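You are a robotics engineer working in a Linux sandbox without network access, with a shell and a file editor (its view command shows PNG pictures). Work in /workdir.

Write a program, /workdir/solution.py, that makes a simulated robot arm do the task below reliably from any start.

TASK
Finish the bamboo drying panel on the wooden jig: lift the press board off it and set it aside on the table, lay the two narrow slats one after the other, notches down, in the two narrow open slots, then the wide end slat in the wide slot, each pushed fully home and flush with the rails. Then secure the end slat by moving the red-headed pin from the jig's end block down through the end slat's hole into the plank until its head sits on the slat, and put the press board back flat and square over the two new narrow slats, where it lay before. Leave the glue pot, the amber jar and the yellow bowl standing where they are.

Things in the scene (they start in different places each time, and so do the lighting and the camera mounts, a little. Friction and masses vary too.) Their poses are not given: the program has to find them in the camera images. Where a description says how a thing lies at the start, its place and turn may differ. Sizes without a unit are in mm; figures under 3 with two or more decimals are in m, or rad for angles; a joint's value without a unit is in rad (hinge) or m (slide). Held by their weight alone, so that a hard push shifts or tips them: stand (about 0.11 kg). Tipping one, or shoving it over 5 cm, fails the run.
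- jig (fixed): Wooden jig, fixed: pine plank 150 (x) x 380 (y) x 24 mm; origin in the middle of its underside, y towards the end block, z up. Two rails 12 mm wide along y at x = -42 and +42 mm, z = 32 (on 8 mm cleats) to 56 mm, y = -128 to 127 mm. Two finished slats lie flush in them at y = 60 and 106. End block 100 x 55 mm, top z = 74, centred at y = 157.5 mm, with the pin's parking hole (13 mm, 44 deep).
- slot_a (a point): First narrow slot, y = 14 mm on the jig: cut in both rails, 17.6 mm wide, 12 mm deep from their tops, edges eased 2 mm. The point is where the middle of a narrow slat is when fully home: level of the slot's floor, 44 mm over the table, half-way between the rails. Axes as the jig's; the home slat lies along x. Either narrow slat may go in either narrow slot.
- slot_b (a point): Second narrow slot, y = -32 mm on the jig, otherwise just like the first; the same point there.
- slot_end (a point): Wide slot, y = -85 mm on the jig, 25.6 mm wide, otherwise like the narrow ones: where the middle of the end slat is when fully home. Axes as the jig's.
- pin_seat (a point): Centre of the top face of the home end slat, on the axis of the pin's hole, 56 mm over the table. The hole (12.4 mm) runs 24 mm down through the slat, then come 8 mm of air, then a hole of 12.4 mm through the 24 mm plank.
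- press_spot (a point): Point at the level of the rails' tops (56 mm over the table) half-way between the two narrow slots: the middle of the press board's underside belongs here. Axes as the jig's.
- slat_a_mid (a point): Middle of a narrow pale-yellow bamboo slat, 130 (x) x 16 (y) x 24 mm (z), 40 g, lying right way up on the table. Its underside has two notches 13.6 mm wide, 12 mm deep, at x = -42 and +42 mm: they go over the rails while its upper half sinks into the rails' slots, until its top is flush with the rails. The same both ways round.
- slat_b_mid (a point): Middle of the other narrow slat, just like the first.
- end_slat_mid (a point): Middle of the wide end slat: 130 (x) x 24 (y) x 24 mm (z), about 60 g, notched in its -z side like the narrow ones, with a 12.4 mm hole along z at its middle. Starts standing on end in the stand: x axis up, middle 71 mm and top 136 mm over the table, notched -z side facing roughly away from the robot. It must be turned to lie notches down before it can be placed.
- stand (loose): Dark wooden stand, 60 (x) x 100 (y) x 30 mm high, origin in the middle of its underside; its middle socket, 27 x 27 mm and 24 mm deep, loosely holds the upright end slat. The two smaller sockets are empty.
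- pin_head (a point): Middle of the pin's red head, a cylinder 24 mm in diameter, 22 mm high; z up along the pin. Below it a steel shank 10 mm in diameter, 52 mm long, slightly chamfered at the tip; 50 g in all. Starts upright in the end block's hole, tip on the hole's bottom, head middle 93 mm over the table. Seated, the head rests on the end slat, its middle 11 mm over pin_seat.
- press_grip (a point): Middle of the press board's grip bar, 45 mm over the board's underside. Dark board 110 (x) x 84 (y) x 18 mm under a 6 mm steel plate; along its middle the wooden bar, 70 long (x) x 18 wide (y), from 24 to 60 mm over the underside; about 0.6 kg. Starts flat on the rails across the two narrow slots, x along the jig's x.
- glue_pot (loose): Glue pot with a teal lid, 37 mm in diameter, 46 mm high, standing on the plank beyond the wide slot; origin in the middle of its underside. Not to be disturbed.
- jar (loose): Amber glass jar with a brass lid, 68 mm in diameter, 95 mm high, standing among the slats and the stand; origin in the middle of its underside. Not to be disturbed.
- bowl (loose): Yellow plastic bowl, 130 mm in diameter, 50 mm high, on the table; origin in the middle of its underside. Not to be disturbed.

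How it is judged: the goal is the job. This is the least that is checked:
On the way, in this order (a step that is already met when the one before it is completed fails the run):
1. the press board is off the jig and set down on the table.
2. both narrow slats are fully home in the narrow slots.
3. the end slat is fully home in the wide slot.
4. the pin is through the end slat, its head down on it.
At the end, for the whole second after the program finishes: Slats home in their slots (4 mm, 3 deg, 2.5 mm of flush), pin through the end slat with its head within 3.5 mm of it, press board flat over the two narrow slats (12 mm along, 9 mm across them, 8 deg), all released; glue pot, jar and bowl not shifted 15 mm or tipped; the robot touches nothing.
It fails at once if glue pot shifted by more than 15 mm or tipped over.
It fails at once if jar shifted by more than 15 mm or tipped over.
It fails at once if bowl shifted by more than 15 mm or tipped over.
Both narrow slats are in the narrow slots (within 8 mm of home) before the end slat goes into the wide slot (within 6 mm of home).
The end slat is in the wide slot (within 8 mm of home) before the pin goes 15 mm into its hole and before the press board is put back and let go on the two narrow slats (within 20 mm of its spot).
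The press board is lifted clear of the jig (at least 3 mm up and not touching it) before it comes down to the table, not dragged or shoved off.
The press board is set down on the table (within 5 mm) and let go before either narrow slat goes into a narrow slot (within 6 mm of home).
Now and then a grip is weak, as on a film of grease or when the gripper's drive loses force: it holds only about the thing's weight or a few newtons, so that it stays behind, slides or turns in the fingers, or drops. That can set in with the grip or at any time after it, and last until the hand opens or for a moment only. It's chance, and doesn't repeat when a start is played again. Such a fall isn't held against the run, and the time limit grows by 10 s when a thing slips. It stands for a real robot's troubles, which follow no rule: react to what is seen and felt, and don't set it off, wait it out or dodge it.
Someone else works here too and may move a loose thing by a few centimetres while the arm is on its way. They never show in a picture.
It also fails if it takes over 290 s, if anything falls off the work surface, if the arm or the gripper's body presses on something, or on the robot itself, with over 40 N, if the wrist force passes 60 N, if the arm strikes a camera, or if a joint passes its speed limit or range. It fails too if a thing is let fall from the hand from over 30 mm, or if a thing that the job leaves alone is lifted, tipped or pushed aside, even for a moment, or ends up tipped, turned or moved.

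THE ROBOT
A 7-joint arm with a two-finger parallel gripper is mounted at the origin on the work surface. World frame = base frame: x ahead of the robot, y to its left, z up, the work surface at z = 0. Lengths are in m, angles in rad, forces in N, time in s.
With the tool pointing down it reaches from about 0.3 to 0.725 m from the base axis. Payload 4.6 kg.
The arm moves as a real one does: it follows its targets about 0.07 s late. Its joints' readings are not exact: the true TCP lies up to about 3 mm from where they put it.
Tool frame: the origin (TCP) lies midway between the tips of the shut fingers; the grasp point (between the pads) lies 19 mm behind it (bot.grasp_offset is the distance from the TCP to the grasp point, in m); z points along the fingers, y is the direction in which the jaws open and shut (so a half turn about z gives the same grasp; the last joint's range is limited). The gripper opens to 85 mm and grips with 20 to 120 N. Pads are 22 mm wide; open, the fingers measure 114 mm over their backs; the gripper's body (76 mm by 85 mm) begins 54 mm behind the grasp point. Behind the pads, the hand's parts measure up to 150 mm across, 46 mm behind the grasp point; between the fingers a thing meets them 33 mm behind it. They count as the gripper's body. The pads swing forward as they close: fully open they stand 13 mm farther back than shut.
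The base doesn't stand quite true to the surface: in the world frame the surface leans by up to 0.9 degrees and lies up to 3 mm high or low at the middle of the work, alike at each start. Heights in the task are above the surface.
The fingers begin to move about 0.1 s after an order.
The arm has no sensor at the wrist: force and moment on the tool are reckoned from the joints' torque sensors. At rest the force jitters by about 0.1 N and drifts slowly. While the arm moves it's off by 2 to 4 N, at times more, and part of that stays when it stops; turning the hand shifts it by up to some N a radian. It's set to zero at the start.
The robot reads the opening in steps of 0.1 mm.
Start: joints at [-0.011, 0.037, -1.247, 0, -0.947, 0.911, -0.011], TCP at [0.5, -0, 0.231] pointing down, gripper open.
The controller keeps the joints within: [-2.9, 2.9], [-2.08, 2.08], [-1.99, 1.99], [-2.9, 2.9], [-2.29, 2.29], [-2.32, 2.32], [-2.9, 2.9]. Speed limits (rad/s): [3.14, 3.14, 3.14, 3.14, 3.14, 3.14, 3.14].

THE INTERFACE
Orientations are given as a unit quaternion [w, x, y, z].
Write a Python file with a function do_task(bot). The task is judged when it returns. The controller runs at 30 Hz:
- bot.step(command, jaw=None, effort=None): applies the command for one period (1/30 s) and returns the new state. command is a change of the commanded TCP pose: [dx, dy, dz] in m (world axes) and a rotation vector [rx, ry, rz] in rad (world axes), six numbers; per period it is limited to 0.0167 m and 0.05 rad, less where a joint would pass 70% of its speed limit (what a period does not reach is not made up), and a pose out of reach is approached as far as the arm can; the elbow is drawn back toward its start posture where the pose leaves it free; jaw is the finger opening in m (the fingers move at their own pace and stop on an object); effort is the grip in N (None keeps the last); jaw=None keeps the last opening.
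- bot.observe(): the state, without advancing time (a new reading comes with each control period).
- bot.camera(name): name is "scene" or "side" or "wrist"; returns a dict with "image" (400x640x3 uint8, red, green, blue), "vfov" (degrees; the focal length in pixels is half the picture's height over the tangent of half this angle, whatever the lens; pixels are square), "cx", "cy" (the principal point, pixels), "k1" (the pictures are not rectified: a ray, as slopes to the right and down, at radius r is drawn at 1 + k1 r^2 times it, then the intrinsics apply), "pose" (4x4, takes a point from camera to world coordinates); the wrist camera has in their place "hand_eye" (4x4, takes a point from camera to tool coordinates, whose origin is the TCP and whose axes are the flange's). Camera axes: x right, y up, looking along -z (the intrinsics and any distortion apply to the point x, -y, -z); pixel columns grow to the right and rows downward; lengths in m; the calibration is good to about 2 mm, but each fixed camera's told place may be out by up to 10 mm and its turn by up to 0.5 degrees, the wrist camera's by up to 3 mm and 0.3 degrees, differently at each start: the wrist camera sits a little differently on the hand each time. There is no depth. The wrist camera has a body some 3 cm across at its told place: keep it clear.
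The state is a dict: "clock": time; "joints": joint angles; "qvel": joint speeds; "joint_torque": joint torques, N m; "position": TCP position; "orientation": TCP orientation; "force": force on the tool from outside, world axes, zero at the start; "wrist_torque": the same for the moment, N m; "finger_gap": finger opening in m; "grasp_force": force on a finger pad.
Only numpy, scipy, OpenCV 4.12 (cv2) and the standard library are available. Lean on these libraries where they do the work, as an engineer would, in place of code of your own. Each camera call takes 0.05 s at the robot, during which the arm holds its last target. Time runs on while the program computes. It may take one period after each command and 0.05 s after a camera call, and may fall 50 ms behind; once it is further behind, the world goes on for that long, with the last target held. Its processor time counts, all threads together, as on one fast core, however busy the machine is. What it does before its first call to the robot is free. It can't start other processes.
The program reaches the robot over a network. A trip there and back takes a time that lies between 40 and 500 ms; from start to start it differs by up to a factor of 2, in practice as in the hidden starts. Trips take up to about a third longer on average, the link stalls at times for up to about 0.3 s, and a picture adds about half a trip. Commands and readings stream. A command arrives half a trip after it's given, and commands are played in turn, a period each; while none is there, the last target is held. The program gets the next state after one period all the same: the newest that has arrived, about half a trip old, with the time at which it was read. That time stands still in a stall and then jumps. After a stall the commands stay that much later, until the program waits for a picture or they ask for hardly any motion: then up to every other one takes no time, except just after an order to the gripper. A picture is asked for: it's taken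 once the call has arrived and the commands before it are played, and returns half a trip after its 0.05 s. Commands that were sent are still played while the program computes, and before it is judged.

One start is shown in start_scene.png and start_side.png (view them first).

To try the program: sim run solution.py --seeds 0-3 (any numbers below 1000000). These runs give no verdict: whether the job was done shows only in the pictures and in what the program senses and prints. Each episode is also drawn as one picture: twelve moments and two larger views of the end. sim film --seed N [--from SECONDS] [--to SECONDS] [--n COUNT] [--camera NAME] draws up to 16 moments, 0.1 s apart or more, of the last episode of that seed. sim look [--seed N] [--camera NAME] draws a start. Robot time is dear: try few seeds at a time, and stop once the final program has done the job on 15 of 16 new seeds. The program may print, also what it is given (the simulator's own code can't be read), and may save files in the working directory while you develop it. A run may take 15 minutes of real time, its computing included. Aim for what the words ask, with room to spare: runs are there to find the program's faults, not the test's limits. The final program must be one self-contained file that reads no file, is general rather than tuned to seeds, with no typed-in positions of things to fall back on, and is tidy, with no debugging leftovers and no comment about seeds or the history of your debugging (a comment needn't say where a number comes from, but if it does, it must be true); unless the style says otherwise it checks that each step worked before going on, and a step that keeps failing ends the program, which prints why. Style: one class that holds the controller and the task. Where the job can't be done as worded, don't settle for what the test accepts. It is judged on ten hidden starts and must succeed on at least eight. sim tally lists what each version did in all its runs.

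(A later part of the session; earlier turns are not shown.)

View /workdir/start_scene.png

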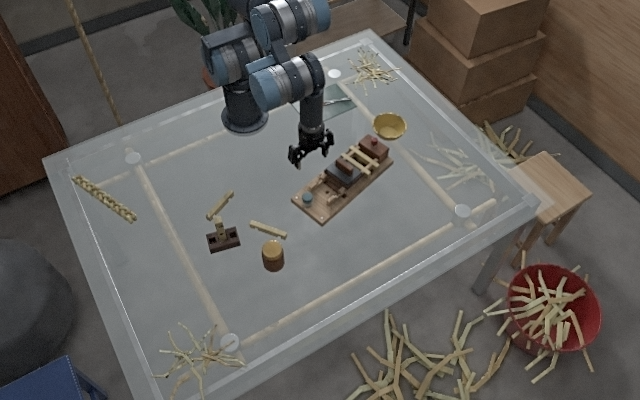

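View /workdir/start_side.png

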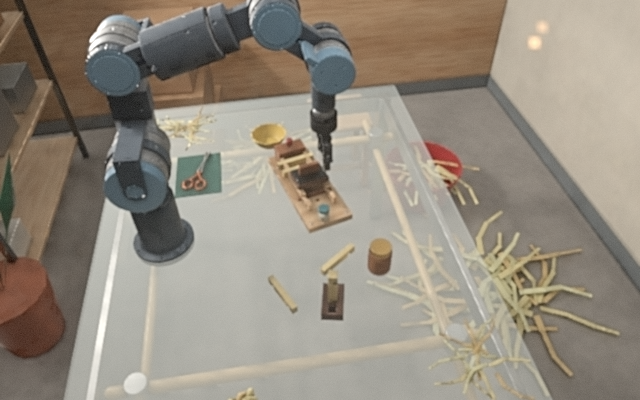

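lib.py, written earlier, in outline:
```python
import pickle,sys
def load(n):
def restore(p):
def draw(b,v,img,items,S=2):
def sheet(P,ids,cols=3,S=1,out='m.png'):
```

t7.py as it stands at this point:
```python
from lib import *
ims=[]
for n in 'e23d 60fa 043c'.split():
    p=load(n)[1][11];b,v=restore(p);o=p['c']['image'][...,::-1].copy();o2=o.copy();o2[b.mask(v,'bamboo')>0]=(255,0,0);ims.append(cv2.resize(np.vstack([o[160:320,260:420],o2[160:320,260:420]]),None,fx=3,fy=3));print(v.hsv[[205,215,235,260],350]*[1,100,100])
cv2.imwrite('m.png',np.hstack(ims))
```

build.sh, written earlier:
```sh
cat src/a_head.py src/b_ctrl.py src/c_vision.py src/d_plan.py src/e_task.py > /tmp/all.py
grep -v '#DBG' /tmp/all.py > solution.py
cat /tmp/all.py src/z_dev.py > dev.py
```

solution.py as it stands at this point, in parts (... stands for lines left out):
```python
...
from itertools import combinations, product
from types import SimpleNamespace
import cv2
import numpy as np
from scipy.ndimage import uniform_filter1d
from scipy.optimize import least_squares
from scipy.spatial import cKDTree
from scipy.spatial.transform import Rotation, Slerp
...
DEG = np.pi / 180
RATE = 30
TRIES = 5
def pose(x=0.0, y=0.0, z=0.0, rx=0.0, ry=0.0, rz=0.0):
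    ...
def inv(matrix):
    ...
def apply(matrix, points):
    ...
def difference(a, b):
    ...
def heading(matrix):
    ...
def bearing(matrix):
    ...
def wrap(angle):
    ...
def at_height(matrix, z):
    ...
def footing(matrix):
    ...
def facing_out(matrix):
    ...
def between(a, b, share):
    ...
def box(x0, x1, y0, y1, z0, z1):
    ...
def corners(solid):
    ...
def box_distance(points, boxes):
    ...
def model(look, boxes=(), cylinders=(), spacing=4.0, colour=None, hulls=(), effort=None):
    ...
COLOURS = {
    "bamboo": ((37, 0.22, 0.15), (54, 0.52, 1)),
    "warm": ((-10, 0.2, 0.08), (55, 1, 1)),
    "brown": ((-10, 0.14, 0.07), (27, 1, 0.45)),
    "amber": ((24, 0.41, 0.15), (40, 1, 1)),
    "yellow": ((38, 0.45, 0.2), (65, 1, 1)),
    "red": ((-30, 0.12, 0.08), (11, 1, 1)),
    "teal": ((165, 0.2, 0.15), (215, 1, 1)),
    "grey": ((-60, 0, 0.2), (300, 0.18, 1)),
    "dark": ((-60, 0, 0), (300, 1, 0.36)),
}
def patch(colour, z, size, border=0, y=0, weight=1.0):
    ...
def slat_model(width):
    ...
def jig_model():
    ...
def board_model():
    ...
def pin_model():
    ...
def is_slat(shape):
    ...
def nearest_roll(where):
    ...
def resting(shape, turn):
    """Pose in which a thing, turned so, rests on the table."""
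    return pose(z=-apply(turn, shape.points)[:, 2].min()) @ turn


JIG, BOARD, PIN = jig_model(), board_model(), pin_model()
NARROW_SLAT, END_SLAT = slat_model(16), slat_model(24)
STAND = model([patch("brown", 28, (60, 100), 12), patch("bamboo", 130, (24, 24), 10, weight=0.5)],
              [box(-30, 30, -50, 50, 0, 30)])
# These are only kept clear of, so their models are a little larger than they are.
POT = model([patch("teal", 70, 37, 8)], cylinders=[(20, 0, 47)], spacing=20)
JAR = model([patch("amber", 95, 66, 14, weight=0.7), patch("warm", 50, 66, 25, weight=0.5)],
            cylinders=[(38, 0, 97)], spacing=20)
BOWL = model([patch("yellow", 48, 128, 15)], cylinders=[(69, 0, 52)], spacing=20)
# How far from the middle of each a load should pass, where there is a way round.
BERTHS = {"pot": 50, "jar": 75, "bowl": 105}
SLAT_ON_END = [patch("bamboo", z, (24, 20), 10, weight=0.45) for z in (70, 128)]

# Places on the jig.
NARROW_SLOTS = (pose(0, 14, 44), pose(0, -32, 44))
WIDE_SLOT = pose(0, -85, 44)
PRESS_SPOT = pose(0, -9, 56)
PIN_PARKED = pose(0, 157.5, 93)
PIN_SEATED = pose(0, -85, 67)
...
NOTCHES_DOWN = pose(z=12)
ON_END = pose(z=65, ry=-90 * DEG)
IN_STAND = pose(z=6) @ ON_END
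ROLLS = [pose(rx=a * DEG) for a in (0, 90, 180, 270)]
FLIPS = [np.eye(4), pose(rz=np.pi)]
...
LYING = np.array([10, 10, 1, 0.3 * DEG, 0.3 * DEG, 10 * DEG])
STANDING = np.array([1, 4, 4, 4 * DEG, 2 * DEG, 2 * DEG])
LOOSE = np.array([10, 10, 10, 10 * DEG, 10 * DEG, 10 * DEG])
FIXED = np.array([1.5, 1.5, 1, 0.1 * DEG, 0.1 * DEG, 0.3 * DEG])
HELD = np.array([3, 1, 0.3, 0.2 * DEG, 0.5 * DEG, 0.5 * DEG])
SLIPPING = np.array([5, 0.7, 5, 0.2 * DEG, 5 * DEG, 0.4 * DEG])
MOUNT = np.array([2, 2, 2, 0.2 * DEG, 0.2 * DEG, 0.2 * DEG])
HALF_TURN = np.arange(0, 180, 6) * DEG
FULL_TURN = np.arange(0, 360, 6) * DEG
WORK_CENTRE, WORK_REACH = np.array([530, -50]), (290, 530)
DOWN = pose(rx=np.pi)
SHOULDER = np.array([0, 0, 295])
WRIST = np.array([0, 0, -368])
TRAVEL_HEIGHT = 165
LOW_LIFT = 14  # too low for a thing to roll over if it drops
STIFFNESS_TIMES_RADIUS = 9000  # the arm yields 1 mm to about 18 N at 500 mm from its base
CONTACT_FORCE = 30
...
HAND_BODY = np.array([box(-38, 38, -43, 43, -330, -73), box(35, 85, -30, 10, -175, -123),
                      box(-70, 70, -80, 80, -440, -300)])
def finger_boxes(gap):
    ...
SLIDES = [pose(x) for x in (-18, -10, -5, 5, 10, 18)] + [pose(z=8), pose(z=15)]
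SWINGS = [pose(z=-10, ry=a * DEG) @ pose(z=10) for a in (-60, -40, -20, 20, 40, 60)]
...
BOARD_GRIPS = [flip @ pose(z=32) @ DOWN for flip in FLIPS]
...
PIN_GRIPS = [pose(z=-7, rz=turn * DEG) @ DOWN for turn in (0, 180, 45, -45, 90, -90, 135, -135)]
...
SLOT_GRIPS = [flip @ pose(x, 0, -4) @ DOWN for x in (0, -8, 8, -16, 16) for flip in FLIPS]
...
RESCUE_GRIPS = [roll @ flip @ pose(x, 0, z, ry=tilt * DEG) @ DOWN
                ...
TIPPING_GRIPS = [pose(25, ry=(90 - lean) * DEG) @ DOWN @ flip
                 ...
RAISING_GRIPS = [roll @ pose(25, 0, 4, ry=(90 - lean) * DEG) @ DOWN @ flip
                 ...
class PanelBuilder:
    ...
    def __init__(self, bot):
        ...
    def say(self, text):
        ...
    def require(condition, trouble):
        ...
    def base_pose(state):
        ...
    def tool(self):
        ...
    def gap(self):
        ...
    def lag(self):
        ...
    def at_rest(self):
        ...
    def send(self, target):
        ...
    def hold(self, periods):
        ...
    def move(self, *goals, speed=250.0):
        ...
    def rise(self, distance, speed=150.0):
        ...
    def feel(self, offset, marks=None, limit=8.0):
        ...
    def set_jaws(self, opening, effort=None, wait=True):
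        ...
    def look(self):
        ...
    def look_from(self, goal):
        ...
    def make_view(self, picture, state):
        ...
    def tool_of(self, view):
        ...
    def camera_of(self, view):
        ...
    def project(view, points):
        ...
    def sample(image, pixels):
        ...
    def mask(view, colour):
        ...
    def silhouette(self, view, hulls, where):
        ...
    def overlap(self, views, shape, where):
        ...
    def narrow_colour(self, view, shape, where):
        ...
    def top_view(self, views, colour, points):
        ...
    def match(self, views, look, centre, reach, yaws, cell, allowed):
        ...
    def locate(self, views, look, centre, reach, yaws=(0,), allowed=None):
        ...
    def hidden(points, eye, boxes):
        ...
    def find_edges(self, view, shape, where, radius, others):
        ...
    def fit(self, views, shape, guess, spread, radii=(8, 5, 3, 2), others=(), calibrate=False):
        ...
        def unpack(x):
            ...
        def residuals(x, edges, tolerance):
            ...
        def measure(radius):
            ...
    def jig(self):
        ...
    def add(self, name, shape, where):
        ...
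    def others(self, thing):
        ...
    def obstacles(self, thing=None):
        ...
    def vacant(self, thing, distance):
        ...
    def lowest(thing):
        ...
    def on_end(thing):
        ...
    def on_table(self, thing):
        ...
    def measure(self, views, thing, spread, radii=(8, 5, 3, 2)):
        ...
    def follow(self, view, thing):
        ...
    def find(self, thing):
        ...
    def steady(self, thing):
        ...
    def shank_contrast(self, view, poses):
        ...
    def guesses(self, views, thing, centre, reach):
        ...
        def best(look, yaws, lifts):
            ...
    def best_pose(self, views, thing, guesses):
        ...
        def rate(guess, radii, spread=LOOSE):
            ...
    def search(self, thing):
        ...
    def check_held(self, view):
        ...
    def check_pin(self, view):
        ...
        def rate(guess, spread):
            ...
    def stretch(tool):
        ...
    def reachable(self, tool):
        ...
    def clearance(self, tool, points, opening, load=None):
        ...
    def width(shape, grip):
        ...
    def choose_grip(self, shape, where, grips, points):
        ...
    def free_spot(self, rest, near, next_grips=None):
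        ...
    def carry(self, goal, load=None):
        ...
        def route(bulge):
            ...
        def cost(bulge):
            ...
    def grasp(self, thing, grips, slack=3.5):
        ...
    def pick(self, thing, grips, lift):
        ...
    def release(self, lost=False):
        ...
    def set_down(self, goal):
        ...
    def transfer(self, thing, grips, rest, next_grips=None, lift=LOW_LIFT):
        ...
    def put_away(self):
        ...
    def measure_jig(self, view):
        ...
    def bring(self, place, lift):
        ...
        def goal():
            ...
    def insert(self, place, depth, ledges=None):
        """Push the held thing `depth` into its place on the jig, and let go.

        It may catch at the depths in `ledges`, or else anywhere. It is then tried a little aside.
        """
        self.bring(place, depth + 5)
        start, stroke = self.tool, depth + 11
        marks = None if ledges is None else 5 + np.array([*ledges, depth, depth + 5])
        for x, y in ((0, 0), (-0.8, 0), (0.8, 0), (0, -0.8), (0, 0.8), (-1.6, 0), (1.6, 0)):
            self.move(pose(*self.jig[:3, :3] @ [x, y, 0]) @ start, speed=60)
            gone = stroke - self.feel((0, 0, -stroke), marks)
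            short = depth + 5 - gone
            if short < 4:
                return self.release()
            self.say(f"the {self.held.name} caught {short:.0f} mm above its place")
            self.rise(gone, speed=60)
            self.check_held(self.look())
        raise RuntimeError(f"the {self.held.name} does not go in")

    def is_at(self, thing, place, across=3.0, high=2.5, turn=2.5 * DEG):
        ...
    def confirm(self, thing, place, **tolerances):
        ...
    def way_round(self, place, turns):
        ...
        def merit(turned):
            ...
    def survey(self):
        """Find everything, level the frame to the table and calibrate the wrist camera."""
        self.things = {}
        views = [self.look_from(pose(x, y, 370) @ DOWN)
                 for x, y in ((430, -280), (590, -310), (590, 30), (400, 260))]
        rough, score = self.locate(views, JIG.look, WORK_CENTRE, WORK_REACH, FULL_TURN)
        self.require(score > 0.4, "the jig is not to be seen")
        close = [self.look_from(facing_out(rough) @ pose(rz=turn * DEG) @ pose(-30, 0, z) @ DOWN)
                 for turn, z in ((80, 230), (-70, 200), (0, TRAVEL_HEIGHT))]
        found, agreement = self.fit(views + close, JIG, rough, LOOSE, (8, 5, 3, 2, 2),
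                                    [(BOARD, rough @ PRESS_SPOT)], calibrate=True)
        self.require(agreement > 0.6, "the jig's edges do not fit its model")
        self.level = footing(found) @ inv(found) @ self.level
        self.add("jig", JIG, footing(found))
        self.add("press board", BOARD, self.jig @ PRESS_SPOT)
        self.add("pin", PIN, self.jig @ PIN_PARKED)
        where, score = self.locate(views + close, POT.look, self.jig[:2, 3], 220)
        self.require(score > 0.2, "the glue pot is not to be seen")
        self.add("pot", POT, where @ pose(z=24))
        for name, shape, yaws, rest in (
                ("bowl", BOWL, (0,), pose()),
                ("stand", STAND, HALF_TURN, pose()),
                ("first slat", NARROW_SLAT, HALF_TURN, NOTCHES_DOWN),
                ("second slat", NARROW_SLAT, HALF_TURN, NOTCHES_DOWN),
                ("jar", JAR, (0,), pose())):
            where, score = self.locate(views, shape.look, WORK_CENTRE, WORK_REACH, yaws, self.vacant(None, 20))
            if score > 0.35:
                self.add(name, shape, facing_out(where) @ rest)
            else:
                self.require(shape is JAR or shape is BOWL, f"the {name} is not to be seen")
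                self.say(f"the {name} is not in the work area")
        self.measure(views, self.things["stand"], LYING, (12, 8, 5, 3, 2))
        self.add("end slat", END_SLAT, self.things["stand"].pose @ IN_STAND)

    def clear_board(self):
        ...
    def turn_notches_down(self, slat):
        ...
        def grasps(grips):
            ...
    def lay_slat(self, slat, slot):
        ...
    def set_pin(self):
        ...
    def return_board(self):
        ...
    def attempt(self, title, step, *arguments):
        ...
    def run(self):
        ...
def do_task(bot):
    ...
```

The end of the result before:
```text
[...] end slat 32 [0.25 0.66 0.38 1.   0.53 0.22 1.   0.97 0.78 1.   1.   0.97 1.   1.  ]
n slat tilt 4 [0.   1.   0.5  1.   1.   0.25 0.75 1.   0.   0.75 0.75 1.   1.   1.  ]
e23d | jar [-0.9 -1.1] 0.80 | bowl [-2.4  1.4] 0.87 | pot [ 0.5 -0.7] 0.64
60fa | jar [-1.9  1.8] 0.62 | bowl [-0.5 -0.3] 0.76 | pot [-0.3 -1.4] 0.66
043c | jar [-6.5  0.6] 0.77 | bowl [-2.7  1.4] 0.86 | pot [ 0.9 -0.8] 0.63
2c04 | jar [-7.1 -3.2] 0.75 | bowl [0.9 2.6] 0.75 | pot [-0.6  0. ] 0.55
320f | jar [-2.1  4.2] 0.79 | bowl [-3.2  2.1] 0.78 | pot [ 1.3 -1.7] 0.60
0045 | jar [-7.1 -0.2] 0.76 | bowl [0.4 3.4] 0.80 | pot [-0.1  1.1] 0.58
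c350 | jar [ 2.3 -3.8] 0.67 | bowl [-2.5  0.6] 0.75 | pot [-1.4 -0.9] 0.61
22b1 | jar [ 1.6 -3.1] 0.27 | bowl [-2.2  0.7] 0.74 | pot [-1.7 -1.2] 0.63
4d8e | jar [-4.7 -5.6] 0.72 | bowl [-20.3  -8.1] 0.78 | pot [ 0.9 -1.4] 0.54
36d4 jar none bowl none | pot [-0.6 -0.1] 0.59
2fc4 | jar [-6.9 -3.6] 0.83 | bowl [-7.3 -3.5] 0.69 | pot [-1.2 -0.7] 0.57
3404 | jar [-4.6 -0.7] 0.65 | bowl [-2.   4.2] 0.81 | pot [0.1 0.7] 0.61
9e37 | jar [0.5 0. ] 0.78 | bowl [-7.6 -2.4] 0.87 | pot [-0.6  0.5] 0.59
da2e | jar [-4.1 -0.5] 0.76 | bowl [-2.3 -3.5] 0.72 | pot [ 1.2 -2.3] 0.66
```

```bash
cd /workdir && head -5 data/run_36d4.txt; cat > t7.py <<'E'
from lib import *
J=model([],cylinders=[(34,0,95)],spacing=20);JF=model([],cylinders=[(34,0,95)])
for n in sys.argv[1:]:
    L,P=load(n);i=next(i for i,p in enumerate(P) if 'end slat' in p['things']);b,_=restore(P[i])
    allv=[b.make_view(q['c'],q['s']) for q in P[i-7:60] if not q['held']]
    T=b.things['jar'].pose;o=b.others(b.things['jar'])
    ref,_=b.fit(allv,JF,T,LYING,(14,8,5,3,2),o)
    out=f'{n} before {(T-ref)[:2,3]}'
    for m,v in ((J,allv[:4]),(J,allv[:7]),(JF,allv[:7])):
        f,a=b.fit(v,m,T,LYING,(12,8,5,3,2),o);out+=f' | {(f-ref)[:2,3]} {a:.2f}'
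    print(out)
E
python3 t7.py e23d 60fa 043c 2c04 320f 0045 c350 22b1 4d8e 36d4 2fc4 3404 9e37 da2e
```

```text
 15.1 #6 bowl [338. 344.] 0 0.28
 15.1 #6 survey: the bowl is not to be seen
 30.8 #13 bowl [338. 344.] 0 0.37
 30.8 #13 jar [ 390. -364.] 0 0.77
 30.8 #13 stand [ 610. -342.] 25 0.76
e23d before [1.1 0.9] | [-0.8 -1.3] 0.60 | [-0.7 -1.1] 0.58 | [-0.2 -0.3] 0.82
60fa before [ 1.7 -0.9] | [-0.9 -3.5] 0.47 | [-0.9 -3.5] 0.47 | [-1.  -4.3] 0.65
043c before [ 5.9 -0.3] | [ 0.6 -0.4] 0.43 | [ 0.6 -0.4] 0.43 | [ 0.7 -0.5] 0.65
2c04 before [7.1 3.4] | [-0.2 -0.1] 0.58 | [-0.2 -0.1] 0.58 | [0.7 0.4] 0.71
320f before [ 2.2 -4.1] | [-0.2 -1.4] 0.45 | [-1.2 -0.8] 0.58 | [-0.9 -0.5] 0.83
0045 before [ 6.9 -0.2] | [-0.1 -0.5] 0.43 | [-0.1 -0.5] 0.43 | [-0.1 -0.6] 0.67
c350 before [-2.9  3.7] | [-0.2 -2.3] 0.67 | [-0.2 -2.3] 0.67 | [-0.2 -2.3] 0.79
22b1 before [-1.7  3.4] | [ 1.1 -5.3] 0.27 | [ 1.1 -5.3] 0.27 | [ 1.4 -5.6] 0.22
4d8e before [4.8 5.4] | [-1.1 -2.2] 0.69 | [-1.1 -2.2] 0.69 | [-0.5 -1.7] 0.81
36d4 before [6.4 3.4] | [-0.3 -0.5] 0.63 | [-0.3 -0.5] 0.63 | [ 0.3 -0.2] 0.79
2fc4 before [7.  3.4] | [-3.3 -2.6] 0.69 | [-3.3 -2.6] 0.69 | [-1.8 -1.8] 0.80
3404 before [4.3 0.3] | [-0.2 -2.5] 0.43 | [-0.2 -2.5] 0.43 | [-0.5 -3. ] 0.66
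9e37 before [-0.5 -0. ] | [-0. -4.] 0.59 | [ 0. -4.] 0.64 | [ 0.1 -3.9] 0.79
da2e before [4.1 0.5] | [ 1.1 -0.7] 0.38 | [-0.5 -0.9] 0.49 | [ 0. -0.] 0.77
```

```bash
cd /workdir && python3 - <<'E'
import glob
def sub(old,new):
    hits=[f for f in glob.glob('src/[a-e]_*.py') if old in open(f).read()]
    assert len(hits)==1,(old,hits)
    t=open(hits[0]).read(); assert t.count(old)==1,old
    open(hits[0],'w').write(t.replace(old,new))
sub('''# These are only kept clear of, so their models are a little larger than they are.
''','''# These are only kept clear of, so they are taken to be a little larger than they are.
''')
sub('''            cylinders=[(38, 0, 97)], spacing=20)
''','''            cylinders=[(34, 0, 95)], spacing=8)
JAR.cloud *= 1.18, 1.18, 1.03
''')
sub('''        self.measure(views, self.things["stand"], LYING, (12, 8, 5, 3, 2))
''','''        for thing in self.things.values():
            if thing.shape is STAND or thing.shape is JAR:
                self.measure(views, thing, LYING, (12, 8, 5, 3, 2))
''')
E
sh build.sh; diff v15.py solution.py; sim run dev.py --seeds 207,211 2>&1 | tail -30
```

```text
129a130
>     _, sparse = np.unique(np.floor(rows[:, :3] / 10), axis=0, return_index=True)
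134c135
<                            cloud=np.r_[rows[::4, :3], tops], look=look, colour=colour,
---
>                            cloud=np.r_[rows[sparse, :3], tops], look=look, colour=colour,
212c213
< # These are only kept clear of, so their models are a little larger than they are.
---
> # These are only kept clear of, so they are taken to be a little larger than they are.
215c216,217
<             cylinders=[(38, 0, 97)], spacing=20)
---
>             cylinders=[(34, 0, 95)], spacing=8)
> JAR.cloud *= 1.18, 1.18, 1.03
216a219,220
> # How far from the middle of each a load should pass, where there is a way round.
> BERTHS = {"pot": 50, "jar": 75, "bowl": 105}
514a519,525
>     def narrow_colour(self, view, shape, where):
>         """Strike from a thing's colour in a view all that is redder than the thing itself shows."""
>         mask, hue = self.mask(view, shape.colour), view.hsv[..., 0]
>         own = hue[mask * (self.silhouette(view, shape.hulls, where) & view.free) > 0]
>         if len(own):
>             mask[hue < np.median(own) - 3.5] = 0
> 
816a828,829
>         if is_slat(shape):
>             self.narrow_colour(view, shape, found)  # in some lights the pine comes close to bamboo
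916a930
>         delicate = [self.things[name] for name in BERTHS if name in self.things]
920c934
<         straight = [(np.sin(np.pi * u), between(start, goal, u)) for u in np.linspace(0, 1, 17)]
---
>         straight = [(np.sin(np.pi * u), between(start, goal, u)) for u in np.linspace(0, 1, 25)]
928,929c942,943
<             over = sum(max(0, radius - np.linalg.norm(swept - self.things[name].pose[:2, 3], axis=1).min())
<                        for name, radius in (("pot", 50), ("jar", 65), ("bowl", 95)) if name in self.things)
---
>             over = sum(max(0, BERTHS[t.name] - np.linalg.norm(swept - t.pose[:2, 3], axis=1).min())
>                        for t in delicate)
938a953
>         margins = (points, 11), (np.concatenate([apply(t.pose, t.shape.cloud) for t in delicate]), 25)
940c955,956
<             if all(self.clearance(at_height(t, height), points, self.gap, load) > 11 for t in tools):
---
>             if all(self.clearance(at_height(tool, height), cloud, self.gap, load) > margin
>                    for tool, (cloud, margin) in product(tools, margins)):
1062c1078
<     def insert(self, place, depth, ledge):
---
>     def insert(self, place, depth, ledges=None):
1065c1081
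<         It may catch at the mouth or `ledge` deeper. It is then tried a little aside.
---
>         It may catch at the depths in `ledges`, or else anywhere. It is then tried a little aside.
1068a1085
>         marks = None if ledges is None else 5 + np.array([*ledges, depth, depth + 5])
1071c1088
<             gone = stroke - self.feel((0, 0, -stroke), 5 + np.array([0, ledge, depth, depth + 5]))
---
>             gone = stroke - self.feel((0, 0, -stroke), marks)
1143c1160,1162
<         self.measure(views, self.things["stand"], LYING, (12, 8, 5, 3, 2))
---
>         for thing in self.things.values():
>             if thing.shape is STAND or thing.shape is JAR:
>                 self.measure(views, thing, LYING, (12, 8, 5, 3, 2))
1192c1211
<         self.insert(self.way_round(slot, (0, np.pi)), depth=24, ledge=12)
---
>         self.insert(self.way_round(slot, (0, np.pi)), depth=24)
1208c1227,1228
<         self.insert(self.way_round(pose(*play / 2) @ PIN_SEATED, FULL_TURN[::3]), depth=52, ledge=32)
---
>         seat = self.way_round(pose(*play / 2) @ PIN_SEATED, FULL_TURN[::3])
>         self.insert(seat, depth=52, ledges=(0, 32))
  printed:
    data/run_7f44
     42.2 #14 lay the first slat: the first slat has slipped in the fingers
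     53.3 #17 lay the first slat: the first slat has slipped in the fingers
     74.9 #24 the first slat is seen (0.5, 0.2, -0.5) mm from its place
     96.2 #31 the second slat is seen (0.5, -0.4, -0.7) mm from its place
    137.1 #43 the end slat is seen (0.1, -0.3, -0.2) mm from its place
    156.2 #50 the pin is seen (1.0, 0.4, -1.0) mm from its place
    172.1 #57 the press board is seen (2.0, -0.2, -1.0) mm from its place
    172.1 #57 put the press board back: done
seed 211: ran (229.47 s, 4.31 s of it while the program computed)
  peaks (forces smoothed over 0.04 s; joint_speed as a share of its limit): {'wrist_N': 36.42, 'joint_speed': 0.61}; upsets: ['slat_a was moved 22 mm at 33.5 s']
  printed:
    data/run_2533
     56.4 #18 the first slat is seen (0.3, -0.6, -0.9) mm from its place
     79.4 #23 the second slat caught 7 mm above its place
     84.2 #24 the second slat caught 5 mm above its place
     90.0 #25 the second slat caught 6 mm above its place
     95.3 #26 the second slat caught 5 mm above its place
     99.2 #27 the second slat caught 15 mm above its place
    100.2 #28 lay the second slat: the second slat has slipped in the fingers
    112.7 #29 searching for the second slat
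    141.7 #38 the second slat is seen (-0.0, -0.4, -0.7) mm from its place
    189.8 #51 the end slat is seen (0.7, -0.2, 0.3) mm from its place
    211.1 #58 the pin is seen (0.7, -0.0, -1.0) mm from its place
    227.9 #65 the press board is seen (0.9, 0.1, -2.0) mm from its place
    227.9 #65 put the press board back: done
seed 207 drawn, picture: /workdir/pics/film_57_207.png
seed 211 drawn, picture: /workdir/pics/film_57_211.png
2 run
```

```bash
cd /workdir && sim tally | tail -1; python3 lib.py 2533 t 73.5 79.5 | awk 'NR%3==0'; echo; python3 lib.py 2533 t 137 139.5 | awk 'NR%4==0'; python3 lib.py 2533 2 23 24 27 36; python3 - <<'E'
from lib import *
np.set_printoptions(precision=2)
L,P=load('2533')
for i in list(range(19,29))+list(range(33,39)):
    p=P[i];b,v=restore(p)
    print(i,round(p['s']['clock'],1),p['held'],'jig',vec(b.jig),'hand',vec(p['in_hand']@DOWN),'slat in jig',vec(inv(b.jig)@b.tool_of(v)@p['in_hand']))
E
```

View /workdir/m.png

```text
The program as it stands hasn't run.
74.05 cmd 67.83 z 67.72 [1.  0.6 2.1] 14.8 36 
74.16 cmd 67.32 z 67.69 [1.2 0.9 1.8] 14.8 36 
74.24 cmd 67.07 z 67.67 [1.1 1.1 1.8] 14.8 36 
74.35 cmd 67.07 z 67.15 [0.2 0.8 0.6] 14.8 36 
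74.45 cmd 67.07 z 66.13 [-1.1  1.3  0.4] 14.8 36 
74.54 cmd 67.07 z 66.18 [-0.7  1.1  0.1] 14.8 36 
74.62 cmd 67.07 z 66.44 [-0.7 -0.   0.6] 14.8 36 
74.74 cmd 65.94 z 66.65 [-1.  -0.5  0.6] 14.8 36 
74.85 cmd 64.82 z 66.73 [ 0.2 -0.7  0.1] 14.8 36 
74.94 cmd 64.82 z 66.69 [-0.2 -0.8  0.2] 14.8 36 
75.04 cmd 64.82 z 66.27 [-0.3 -0.5 -0. ] 14.8 36 
75.15 cmd 64.47 z 65.11 [ 0.6 -1.1 -0.6] 14.8 36 
75.25 cmd 63.37 z 64.84 [ 0.5 -1.3 -0.4] 14.8 36 
75.36 cmd 63.25 z 64.76 [ 1.3 -1.4 -0.3] 14.8 36 
75.45 cmd 63.11 z 64.20 [ 1.7 -1.5 -1. ] 14.8 36 
75.56 cmd 62.24 z 63.02 [ 1.6 -1.9  0.8] 14.8 36 
75.65 cmd 61.34 z 62.91 [ 2.2 -2.   0.7] 14.8 36 
75.75 cmd 61.32 z 62.66 [ 2.9 -1.9  1.3] 14.8 36 
75.83 cmd 60.81 z 61.81 [ 1.8 -0.9  2.4] 14.8 36 
75.96 cmd 60.24 z 60.91 [ 0.3 -0.8  2.3] 14.8 36 
76.01 cmd 59.33 z 60.91 [ 0.2 -0.7  2.6] 14.8 36 
76.14 cmd 59.33 z 60.64 [ 0.8 -0.2  2. ] 14.8 36 
76.24 cmd 58.79 z 59.65 [ 1.8 -0.   2.5] 14.8 36 
76.35 cmd 57.71 z 58.89 [ 1.9 -0.3  1.8] 14.8 36 
76.45 cmd 57.31 z 58.86 [ 1.6 -0.5  2.2] 14.8 36 
76.54 cmd 57.20 z 58.27 [2.  0.4 2.7] 14.8 36 
76.64 cmd 56.32 z 57.38 [0.7 0.4 1.9] 14.8 36 
76.76 cmd 55.53 z 56.93 [ 0.7 -0.1  2.5] 14.8 36 
76.85 cmd 55.35 z 56.86 [0.6 0.2 2.9] 14.8 36 
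76.94 cmd 55.18 z 56.35 [1.5 0.3 2.4] 14.8 36 
77.02 cmd 54.52 z 55.60 [ 1.8 -0.9  1. ] 14.8 36 
77.16 cmd 53.65 z 54.98 [ 0.6 -0.7  0.7] 14.8 36 
77.25 cmd 53.40 z 54.86 [ 0.4 -0.6  1. ] 14.8 36 
77.35 cmd 53.13 z 54.22 [-0.6 -0.5  1.6] 14.8 36 
77.45 cmd 52.37 z 53.33 [-1.9 -0.8  0.8] 14.8 36 
77.54 cmd 51.58 z 53.00 [-1.5 -1.1  2.1] 14.8 36 
77.62 cmd 51.41 z 52.83 [-0.8 -0.6  1.3] 14.8 36 
77.74 cmd 50.88 z 51.96 [-0.7 -1.8  1. ] 14.8 36 
77.86 cmd 50.16 z 51.24 [ 0.3 -0.8  2.1] 14.8 36 
77.96 cmd 49.56 z 51.07 [ 0.5 -0.6  1.7] 14.8 36 
78.05 cmd 49.46 z 50.68 [ 1.2 -0.1  2.2] 14.8 36 
78.12 cmd 49.10 z 50.10 [ 0.7 -1.3  1.8] 14.8 36 
78.26 cmd 48.15 z 49.22 [-0.3 -0.5  0.8] 14.8 36 
78.35 cmd 47.59 z 49.04 [ 0.4 -0.7  0.6] 14.8 36 
78.43 cmd 47.34 z 48.70 [ 0.2 -0.6  0.2] 14.8 36 
78.55 cmd 46.90 z 47.63 [ 0.5 -1.1  0.8] 14.8 36 
78.61 cmd 46.05 z 47.26 [ 0.7 -1.7  0.7] 14.8 36 
78.76 cmd 45.57 z 46.98 [ 1.4 -1.2  0.4] 14.8 36 
78.85 cmd 45.26 z 46.37 [ 0.4 -0.6  1.2] 14.8 36 
78.93 cmd 44.46 z 45.66 [ 0.2 -0.7  0.7] 14.8 36 
79.05 cmd 43.90 z 45.18 [ 0.2 -0.7 -0.1] 14.8 36 
79.13 cmd 43.57 z 44.93 [ 0.2 -0.7  0.2] 14.8 36 
79.25 cmd 43.10 z 44.06 [-0.1 -1.9  2. ] 14.8 36 
79.35 cmd 42.36 z 43.93 [-0.9 -1.3  8.9] 14.8 37 
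79.44 cmd 45.00 z 43.93 [-1.3 -1.6 10. ] 14.8 37 

137.11 cmd 36.69 z 38.38 [-0.7  1.   0.7] 15.8 7 
137.25 cmd 35.84 z 37.25 [ 0.  -0.7 -0.9] 15.8 7 
137.38 cmd 34.89 z 36.78 [-0.3 -0.4 -0.7] 15.8 7 
137.48 cmd 34.49 z 36.35 [-0.8  0.4  0.8] 15.8 7 
137.64 cmd 33.79 z 35.09 [-0.3  0.3  2.2] 15.8 7 
137.77 cmd 32.78 z 34.68 [-0.1 -0.5  2.6] 15.8 7 
137.84 cmd 32.34 z 34.43 [-0.1 -0.7  2.9] 15.8 7 
138.06 cmd 32.18 z 32.99 [ 1.6 -0.9  3.9] 15.8 7 
138.19 cmd 32.18 z 32.52 [ 2.7 -1.1  3.5] 15.8 7 
138.32 cmd 32.18 z 32.35 [ 3.2 -0.8  3. ] 15.8 7 
138.46 cmd 32.18 z 32.25 [ 2.7 -0.8  2.6] 15.8 7 
138.58 cmd 32.18 z 32.24 [ 2.7 -1.3  2.6] 15.8 7 
138.72 cmd 32.18 z 32.22 [ 2.8 -0.8  1.8] 17.1 0 
138.83 cmd 32.18 z 32.18 [ 2.9 -0.8  1.8] 29.2 0 
138.98 cmd 34.95 z 32.16 [ 3.2 -0.8  1.7] 29.3 0 
139.08 cmd 47.69 z 32.16 [ 3.  -0.9  1.7] 29.3 0 
139.23 cmd 66.95 z 32.59 [ 3.  -0.6  0.9] 29.3 0 
139.37 cmd 82.24 z 42.50 [ 2.1  0.1 -0.6] 29.3 0 
19 59.9 None jig [668.46  94.95   0.35  -0.09   0.09   4.88] hand [-0.02 -1.1  -3.79 -0.1  -0.3   0.07] slat in jig [-355.15 -464.21  167.09    0.46    0.28 -144.25]
20 62.1 None jig [668.46  94.95   0.35  -0.09   0.09   4.88] hand [-0.02 -1.1  -3.79 -0.1  -0.3   0.07] slat in jig [-373.73 -475.52   37.25    0.41    0.32 -143.3 ]
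21 67.8 second slat jig [668.46  94.95   0.35  -0.09   0.09   4.88] hand [ 0. -0. -4.  0. -0.  0.] slat in jig [-374.87 -475.67   24.12    0.11    0.14 -143.44]
22 73.1 second slat jig [668.46  94.95   0.35  -0.09   0.09   4.88] hand [ 0.27 -0.9  -4.01 -0.06  0.07 -0.08] slat in jig [ -0.15 -31.87  80.52  -0.     0.05   0.03]
23 73.8 second slat jig [668.59  95.09   0.42  -0.09   0.09   4.89] hand [-0.18 -1.19 -4.   -0.08  0.07 -0.  ] slat in jig [  0.5  -32.    73.82   0.01  -0.09  -0.01]
24 80.5 second slat jig [668.57  95.15   0.47  -0.09   0.09   4.89] hand [-0.13 -1.54 -4.   -0.12  0.22  0.72] slat in jig [ -0.04 -32.21  73.35  -0.     0.01  -0.01]
25 85.4 second slat jig [668.57  95.15   0.47  -0.09   0.09   4.89] hand [-0.22 -1.59 -4.02 -0.16  0.25  0.9 ] slat in jig [ -1.13 -31.94  73.18  -0.04   0.01  -0.18]
26 91.2 second slat jig [668.57  95.15   0.47  -0.09   0.09   4.89] hand [-0.24 -1.58 -4.09 -0.16  0.29  1.04] slat in jig [  0.7  -31.97  73.35  -0.04  -0.07  -0.31]
27 96.4 second slat jig [668.57  95.15   0.47  -0.09   0.09   4.89] hand [-0.27 -1.58 -4.16 -0.17  0.28  1.04] slat in jig [  0.09 -33.02  73.94  -0.07  -0.09  -0.32]
28 100.2 second slat jig [668.57  95.15   0.47  -0.09   0.09   4.89] hand [-0.31 -1.59 -4.23 -0.17  0.3   1.07] slat in jig [ -0.42 -30.69  73.15  -0.03  -0.04  -0.33]
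33 121.0 None jig [668.57  95.15   0.47  -0.09   0.09   4.89] hand [  0.   0.   0. 180.   0.   0.] slat in jig [-135.68 -325.04   35.42  174.58  -43.71    0.26]
34 126.2 second slat jig [668.57  95.15   0.47  -0.09   0.09   4.89] hand [-0.  0. -4.  0. -0.  0.] slat in jig [-136.4  -323.85   23.32   -0.01   -0.04  -28.02]
35 130.0 second slat jig [668.57  95.15   0.47  -0.09   0.09   4.89] hand [ 0.24 -0.59 -3.95 -0.03 -0.14 -0.57] slat in jig [ -0.11 -31.62  81.04  -0.     0.02   0.03]
36 131.0 second slat jig [668.61  95.17   0.34  -0.1    0.09   4.92] hand [ 0.81 -0.77 -3.92 -0.06 -0.17 -0.37] slat in jig [  0.11 -31.96  72.85   0.01   0.01  -0.  ]
37 140.3 None jig [668.56  95.08   0.47  -0.11   0.12   4.92] hand [ 0.85 -1.08 -3.91 -0.11 -0.06  0.12] slat in jig [ -0.06 -32.2   93.22  -0.01  -0.    -0.02]
38 141.7 None jig [668.56  95.08   0.47  -0.11   0.12   4.92] hand [ 0.85 -1.08 -3.91 -0.11 -0.06  0.12] slat in jig [-29.61 -91.27 167.97  -0.01  -0.03  -0.12]
```

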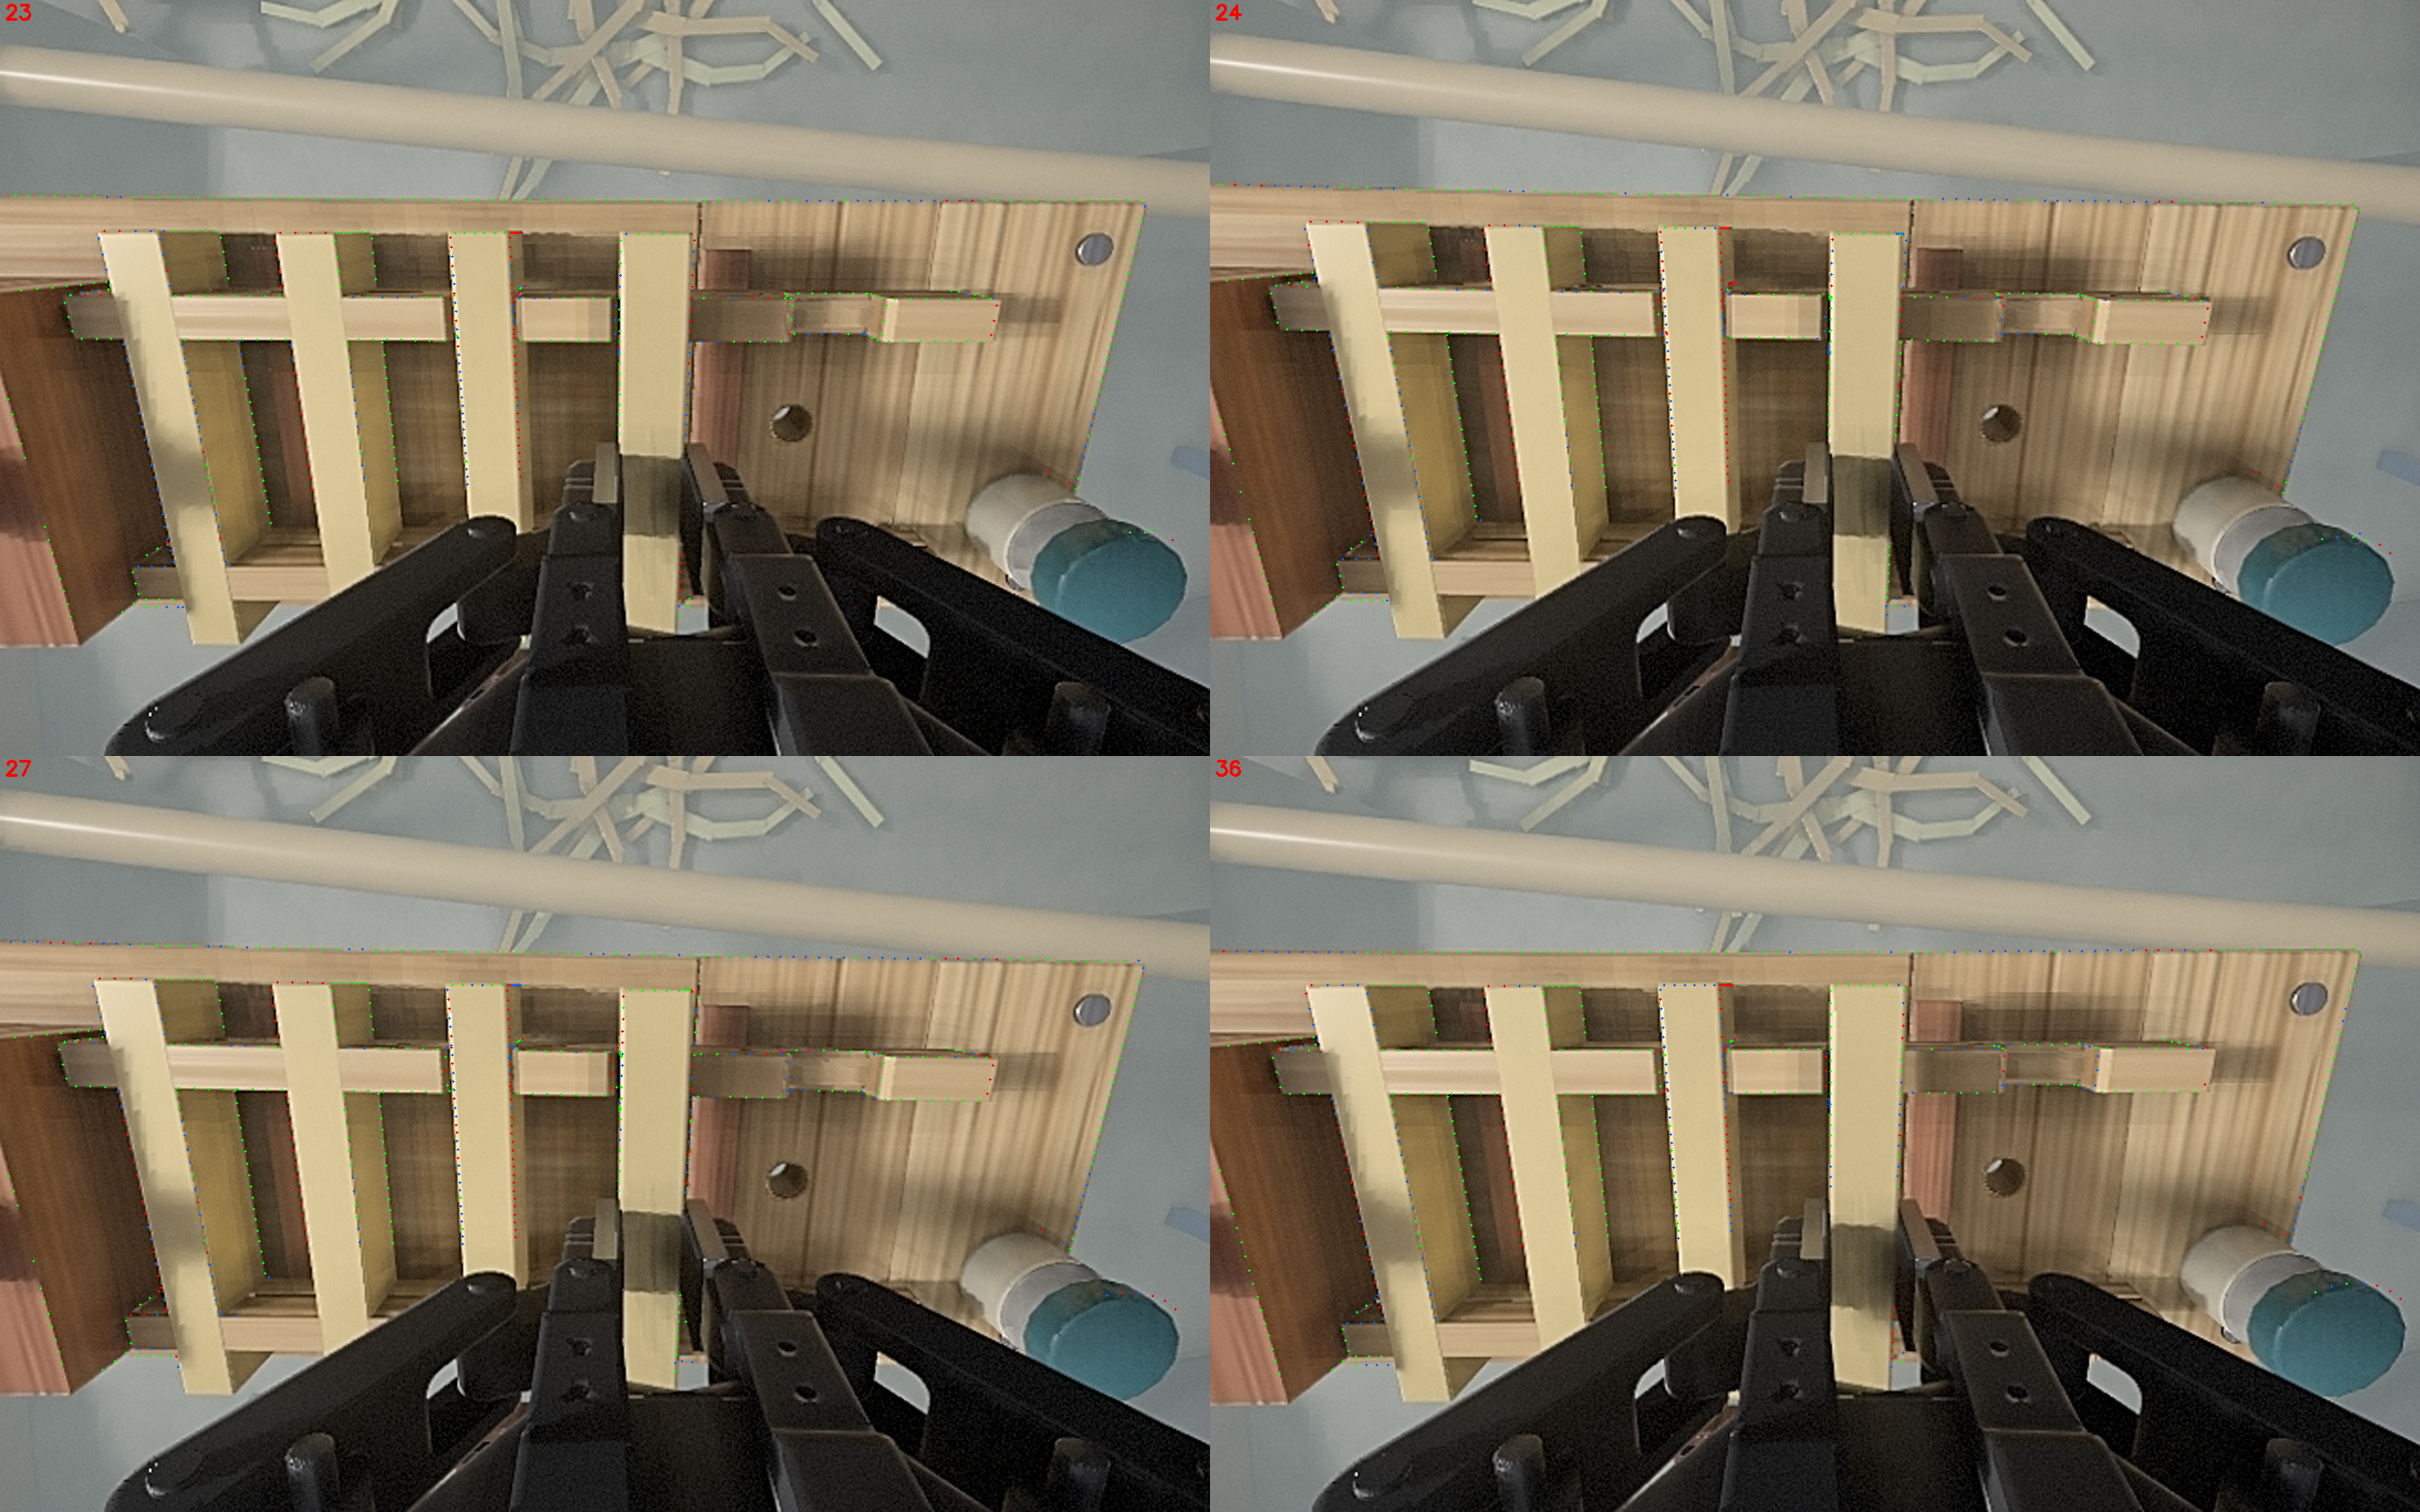

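```bash
cd /workdir && python3 - <<'E'
import glob
def sub(old,new):
    hits=[f for f in glob.glob('src/[a-e]_*.py') if old in open(f).read()]
    assert len(hits)==1,(old,hits)
    t=open(hits[0]).read(); assert t.count(old)==1,old
    open(hits[0],'w').write(t.replace(old,new))
sub('''            if short < 4:
''','''            if short < 9:  # past the last ledge: it seems short only by what it has sunk in the fingers
''')
E
sh build.sh; sim run solution.py --seeds 300-307 > final2a.txt 2>&1; grep -v ': done\|drawn' final2a.txt; sim tally | tail -2
```

```text
seed 300: ran (224.16 s, 2.75 s of it while the program computed)
  peaks (forces smoothed over 0.04 s; joint_speed as a share of its limit): {'wrist_N': 31.28, 'joint_speed': 0.5}; upsets: ['slat_a was moved 15 mm at 35.5 s']
  printed:
      45.5 s  lay the first slat: the grip on the first slat is weak
      59.1 s  lay the first slat: the first slat has slipped in the fingers
      86.5 s  the first slat is seen (0.4, 0.3, -0.8) mm from its place
     112.4 s  the second slat is seen (0.5, 0.4, -0.6) mm from its place
     150.1 s  lay the end slat: the grip on the end slat is weak
     181.7 s  the end slat is seen (0.4, 0.3, -0.3) mm from its place
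     205.2 s  the pin is seen (1.2, 0.8, -0.6) mm from its place
     222.7 s  the press board is seen (1.8, -0.4, -2.0) mm from its place
seed 301: ran (159.43 s, 2.7 s of it while the program computed)
  peaks (forces smoothed over 0.04 s; joint_speed as a share of its limit): {'wrist_N': 28.69, 'joint_speed': 0.56}; upsets: ['slat_a was moved 23 mm at 30.1 s']
  printed:
      52.7 s  the first slat is seen (0.0, -0.1, -0.2) mm from its place
      76.2 s  the second slat is seen (0.7, 0.0, -0.1) mm from its place
     115.5 s  the end slat is seen (0.4, -0.2, -0.2) mm from its place
     118.8 s  set the pin: the pin is no longer where it was
     122.3 s  set the pin: the pin is no longer where it was
     125.6 s  set the pin: the pin is no longer where it was
     146.3 s  set the pin: the pin has slipped in the fingers
     147.3 s  searching for the pin
     158.0 s  set the pin: the pin left the fingers
     158.0 s  stopped: could not set the pin in 5 tries, because the pin left the fingers
seed 302: ran (230.16 s, 4.93 s of it while the program computed)
  peaks (forces smoothed over 0.04 s; joint_speed as a share of its limit): {'wrist_N': 40.17, 'joint_speed': 0.5}; upsets: ['slat_a was moved 35 mm at 34.8 s']
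  printed:
      51.7 s  lay the first slat: the first slat has slipped in the fingers
      52.7 s  searching for the first slat
      72.0 s  lay the first slat: the first slat has slipped in the fingers
      97.5 s  searching for the first slat
     124.5 s  the first slat is seen (0.1, -0.1, -1.0) mm from its place
     147.5 s  the second slat is seen (0.3, -0.1, -0.1) mm from its place
     190.2 s  the end slat is seen (0.3, 0.0, -0.7) mm from its place
     211.9 s  the pin is seen (0.5, 0.6, -2.3) mm from its place
     228.7 s  the press board is seen (1.3, -0.1, -1.4) mm from its place
seed 303: ran (167.3 s, 2.82 s of it while the program computed)
  peaks (forces smoothed over 0.04 s; joint_speed as a share of its limit): {'wrist_N': 27.31, 'joint_speed': 0.56}
  printed:
      54.2 s  the first slat is seen (0.2, 0.4, -0.9) mm from its place
      79.0 s  the second slat is seen (-0.4, 0.3, -0.7) mm from its place
     127.6 s  the end slat is seen (0.1, -0.1, -0.4) mm from its place
     148.4 s  the pin is seen (0.8, 0.2, -1.3) mm from its place
     165.8 s  the press board is seen (1.0, -0.2, -2.1) mm from its place
seed 304: ran (182.06 s, 2.5 s of it while the program computed)
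  peaks (forces smoothed over 0.04 s; joint_speed as a share of its limit): {'wrist_N': 29.42, 'joint_speed': 0.66}
  printed:
      52.9 s  the first slat is seen (-0.1, -0.1, -1.5) mm from its place
      64.5 s  lay the second slat: the grip on the second slat is weak
      87.7 s  the second slat is seen (0.3, 0.1, -1.5) mm from its place
     120.7 s  lay the end slat: the end slat has slipped in the fingers
     143.7 s  the end slat is seen (0.5, -0.7, -1.2) mm from its place
     164.1 s  the pin is seen (0.7, -0.1, -0.9) mm from its place
     180.6 s  the press board is seen (1.4, -0.4, -1.7) mm from its place
seed 305: ran (199.55 s, 4.76 s of it while the program computed)
  peaks (forces smoothed over 0.04 s; joint_speed as a share of its limit): {'wrist_N': 27.43, 'joint_speed': 0.52}; upsets: ['slat_a was moved 32 mm at 27.2 s']
  printed:
      24.9 s  set the press board aside: the press board has slipped in the fingers
      37.0 s  searching for the press board
      55.9 s  lay the first slat: the first slat has slipped in the fingers
      56.8 s  searching for the first slat
      96.5 s  the first slat is seen (0.6, -0.0, -0.5) mm from its place
     118.2 s  the second slat is seen (0.7, 0.1, -0.5) mm from its place
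     157.8 s  the end slat is seen (0.4, 0.4, 0.1) mm from its place
     178.7 s  the pin is seen (0.8, 0.9, -1.7) mm from its place
     198.1 s  the press board is seen (1.6, 0.4, -1.7) mm from its place
seed 306: ran (179.44 s, 4.11 s of it while the program computed)
  peaks (forces smoothed over 0.04 s; joint_speed as a share of its limit): {'wrist_N': 31.3, 'joint_speed': 0.69}; upsets: ['slat_a was moved 31 mm at 30.8 s']
  printed:
      43.6 s  lay the first slat: the first slat has slipped in the fingers
      60.3 s  searching for the first slat
      85.8 s  the first slat is seen (0.5, -0.1, -0.6) mm from its place
     107.2 s  the second slat is seen (0.8, -0.2, -0.2) mm from its place
     143.6 s  the end slat is seen (1.0, -0.2, 0.4) mm from its place
     162.6 s  the pin is seen (0.5, 0.3, -1.1) mm from its place
     178.0 s  the press board is seen (0.7, 0.1, -1.7) mm from its place
seed 307: ran (184.58 s, 2.8 s of it while the program computed)
  peaks (forces smoothed over 0.04 s; joint_speed as a share of its limit): {'wrist_N': 27.46, 'joint_speed': 0.58}
  printed:
      57.2 s  the first slat is seen (0.4, 0.0, -0.7) mm from its place
      70.1 s  lay the second slat: the second slat has slipped in the fingers
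      99.8 s  the second slat is seen (-0.0, 0.3, -0.3) mm from its place
     144.4 s  the end slat is seen (0.7, -0.3, -0.4) mm from its place
     166.2 s  the pin is seen (0.8, 0.0, -0.9) mm from its place
     183.1 s  the press board is seen (1.1, -0.6, -1.5) mm from its place
8 run
version 16, dev.py: 2 runs, on seeds 207,211; peak wrist force 36 N, highest fall 0 mm, largest shift of a thing to be left alone 0 mm
version 17, solution.py as it stands: 8 runs, on seeds 300-307; peak wrist force 40 N, highest fall 0 mm, largest shift of a thing to be left alone 0 mm
```

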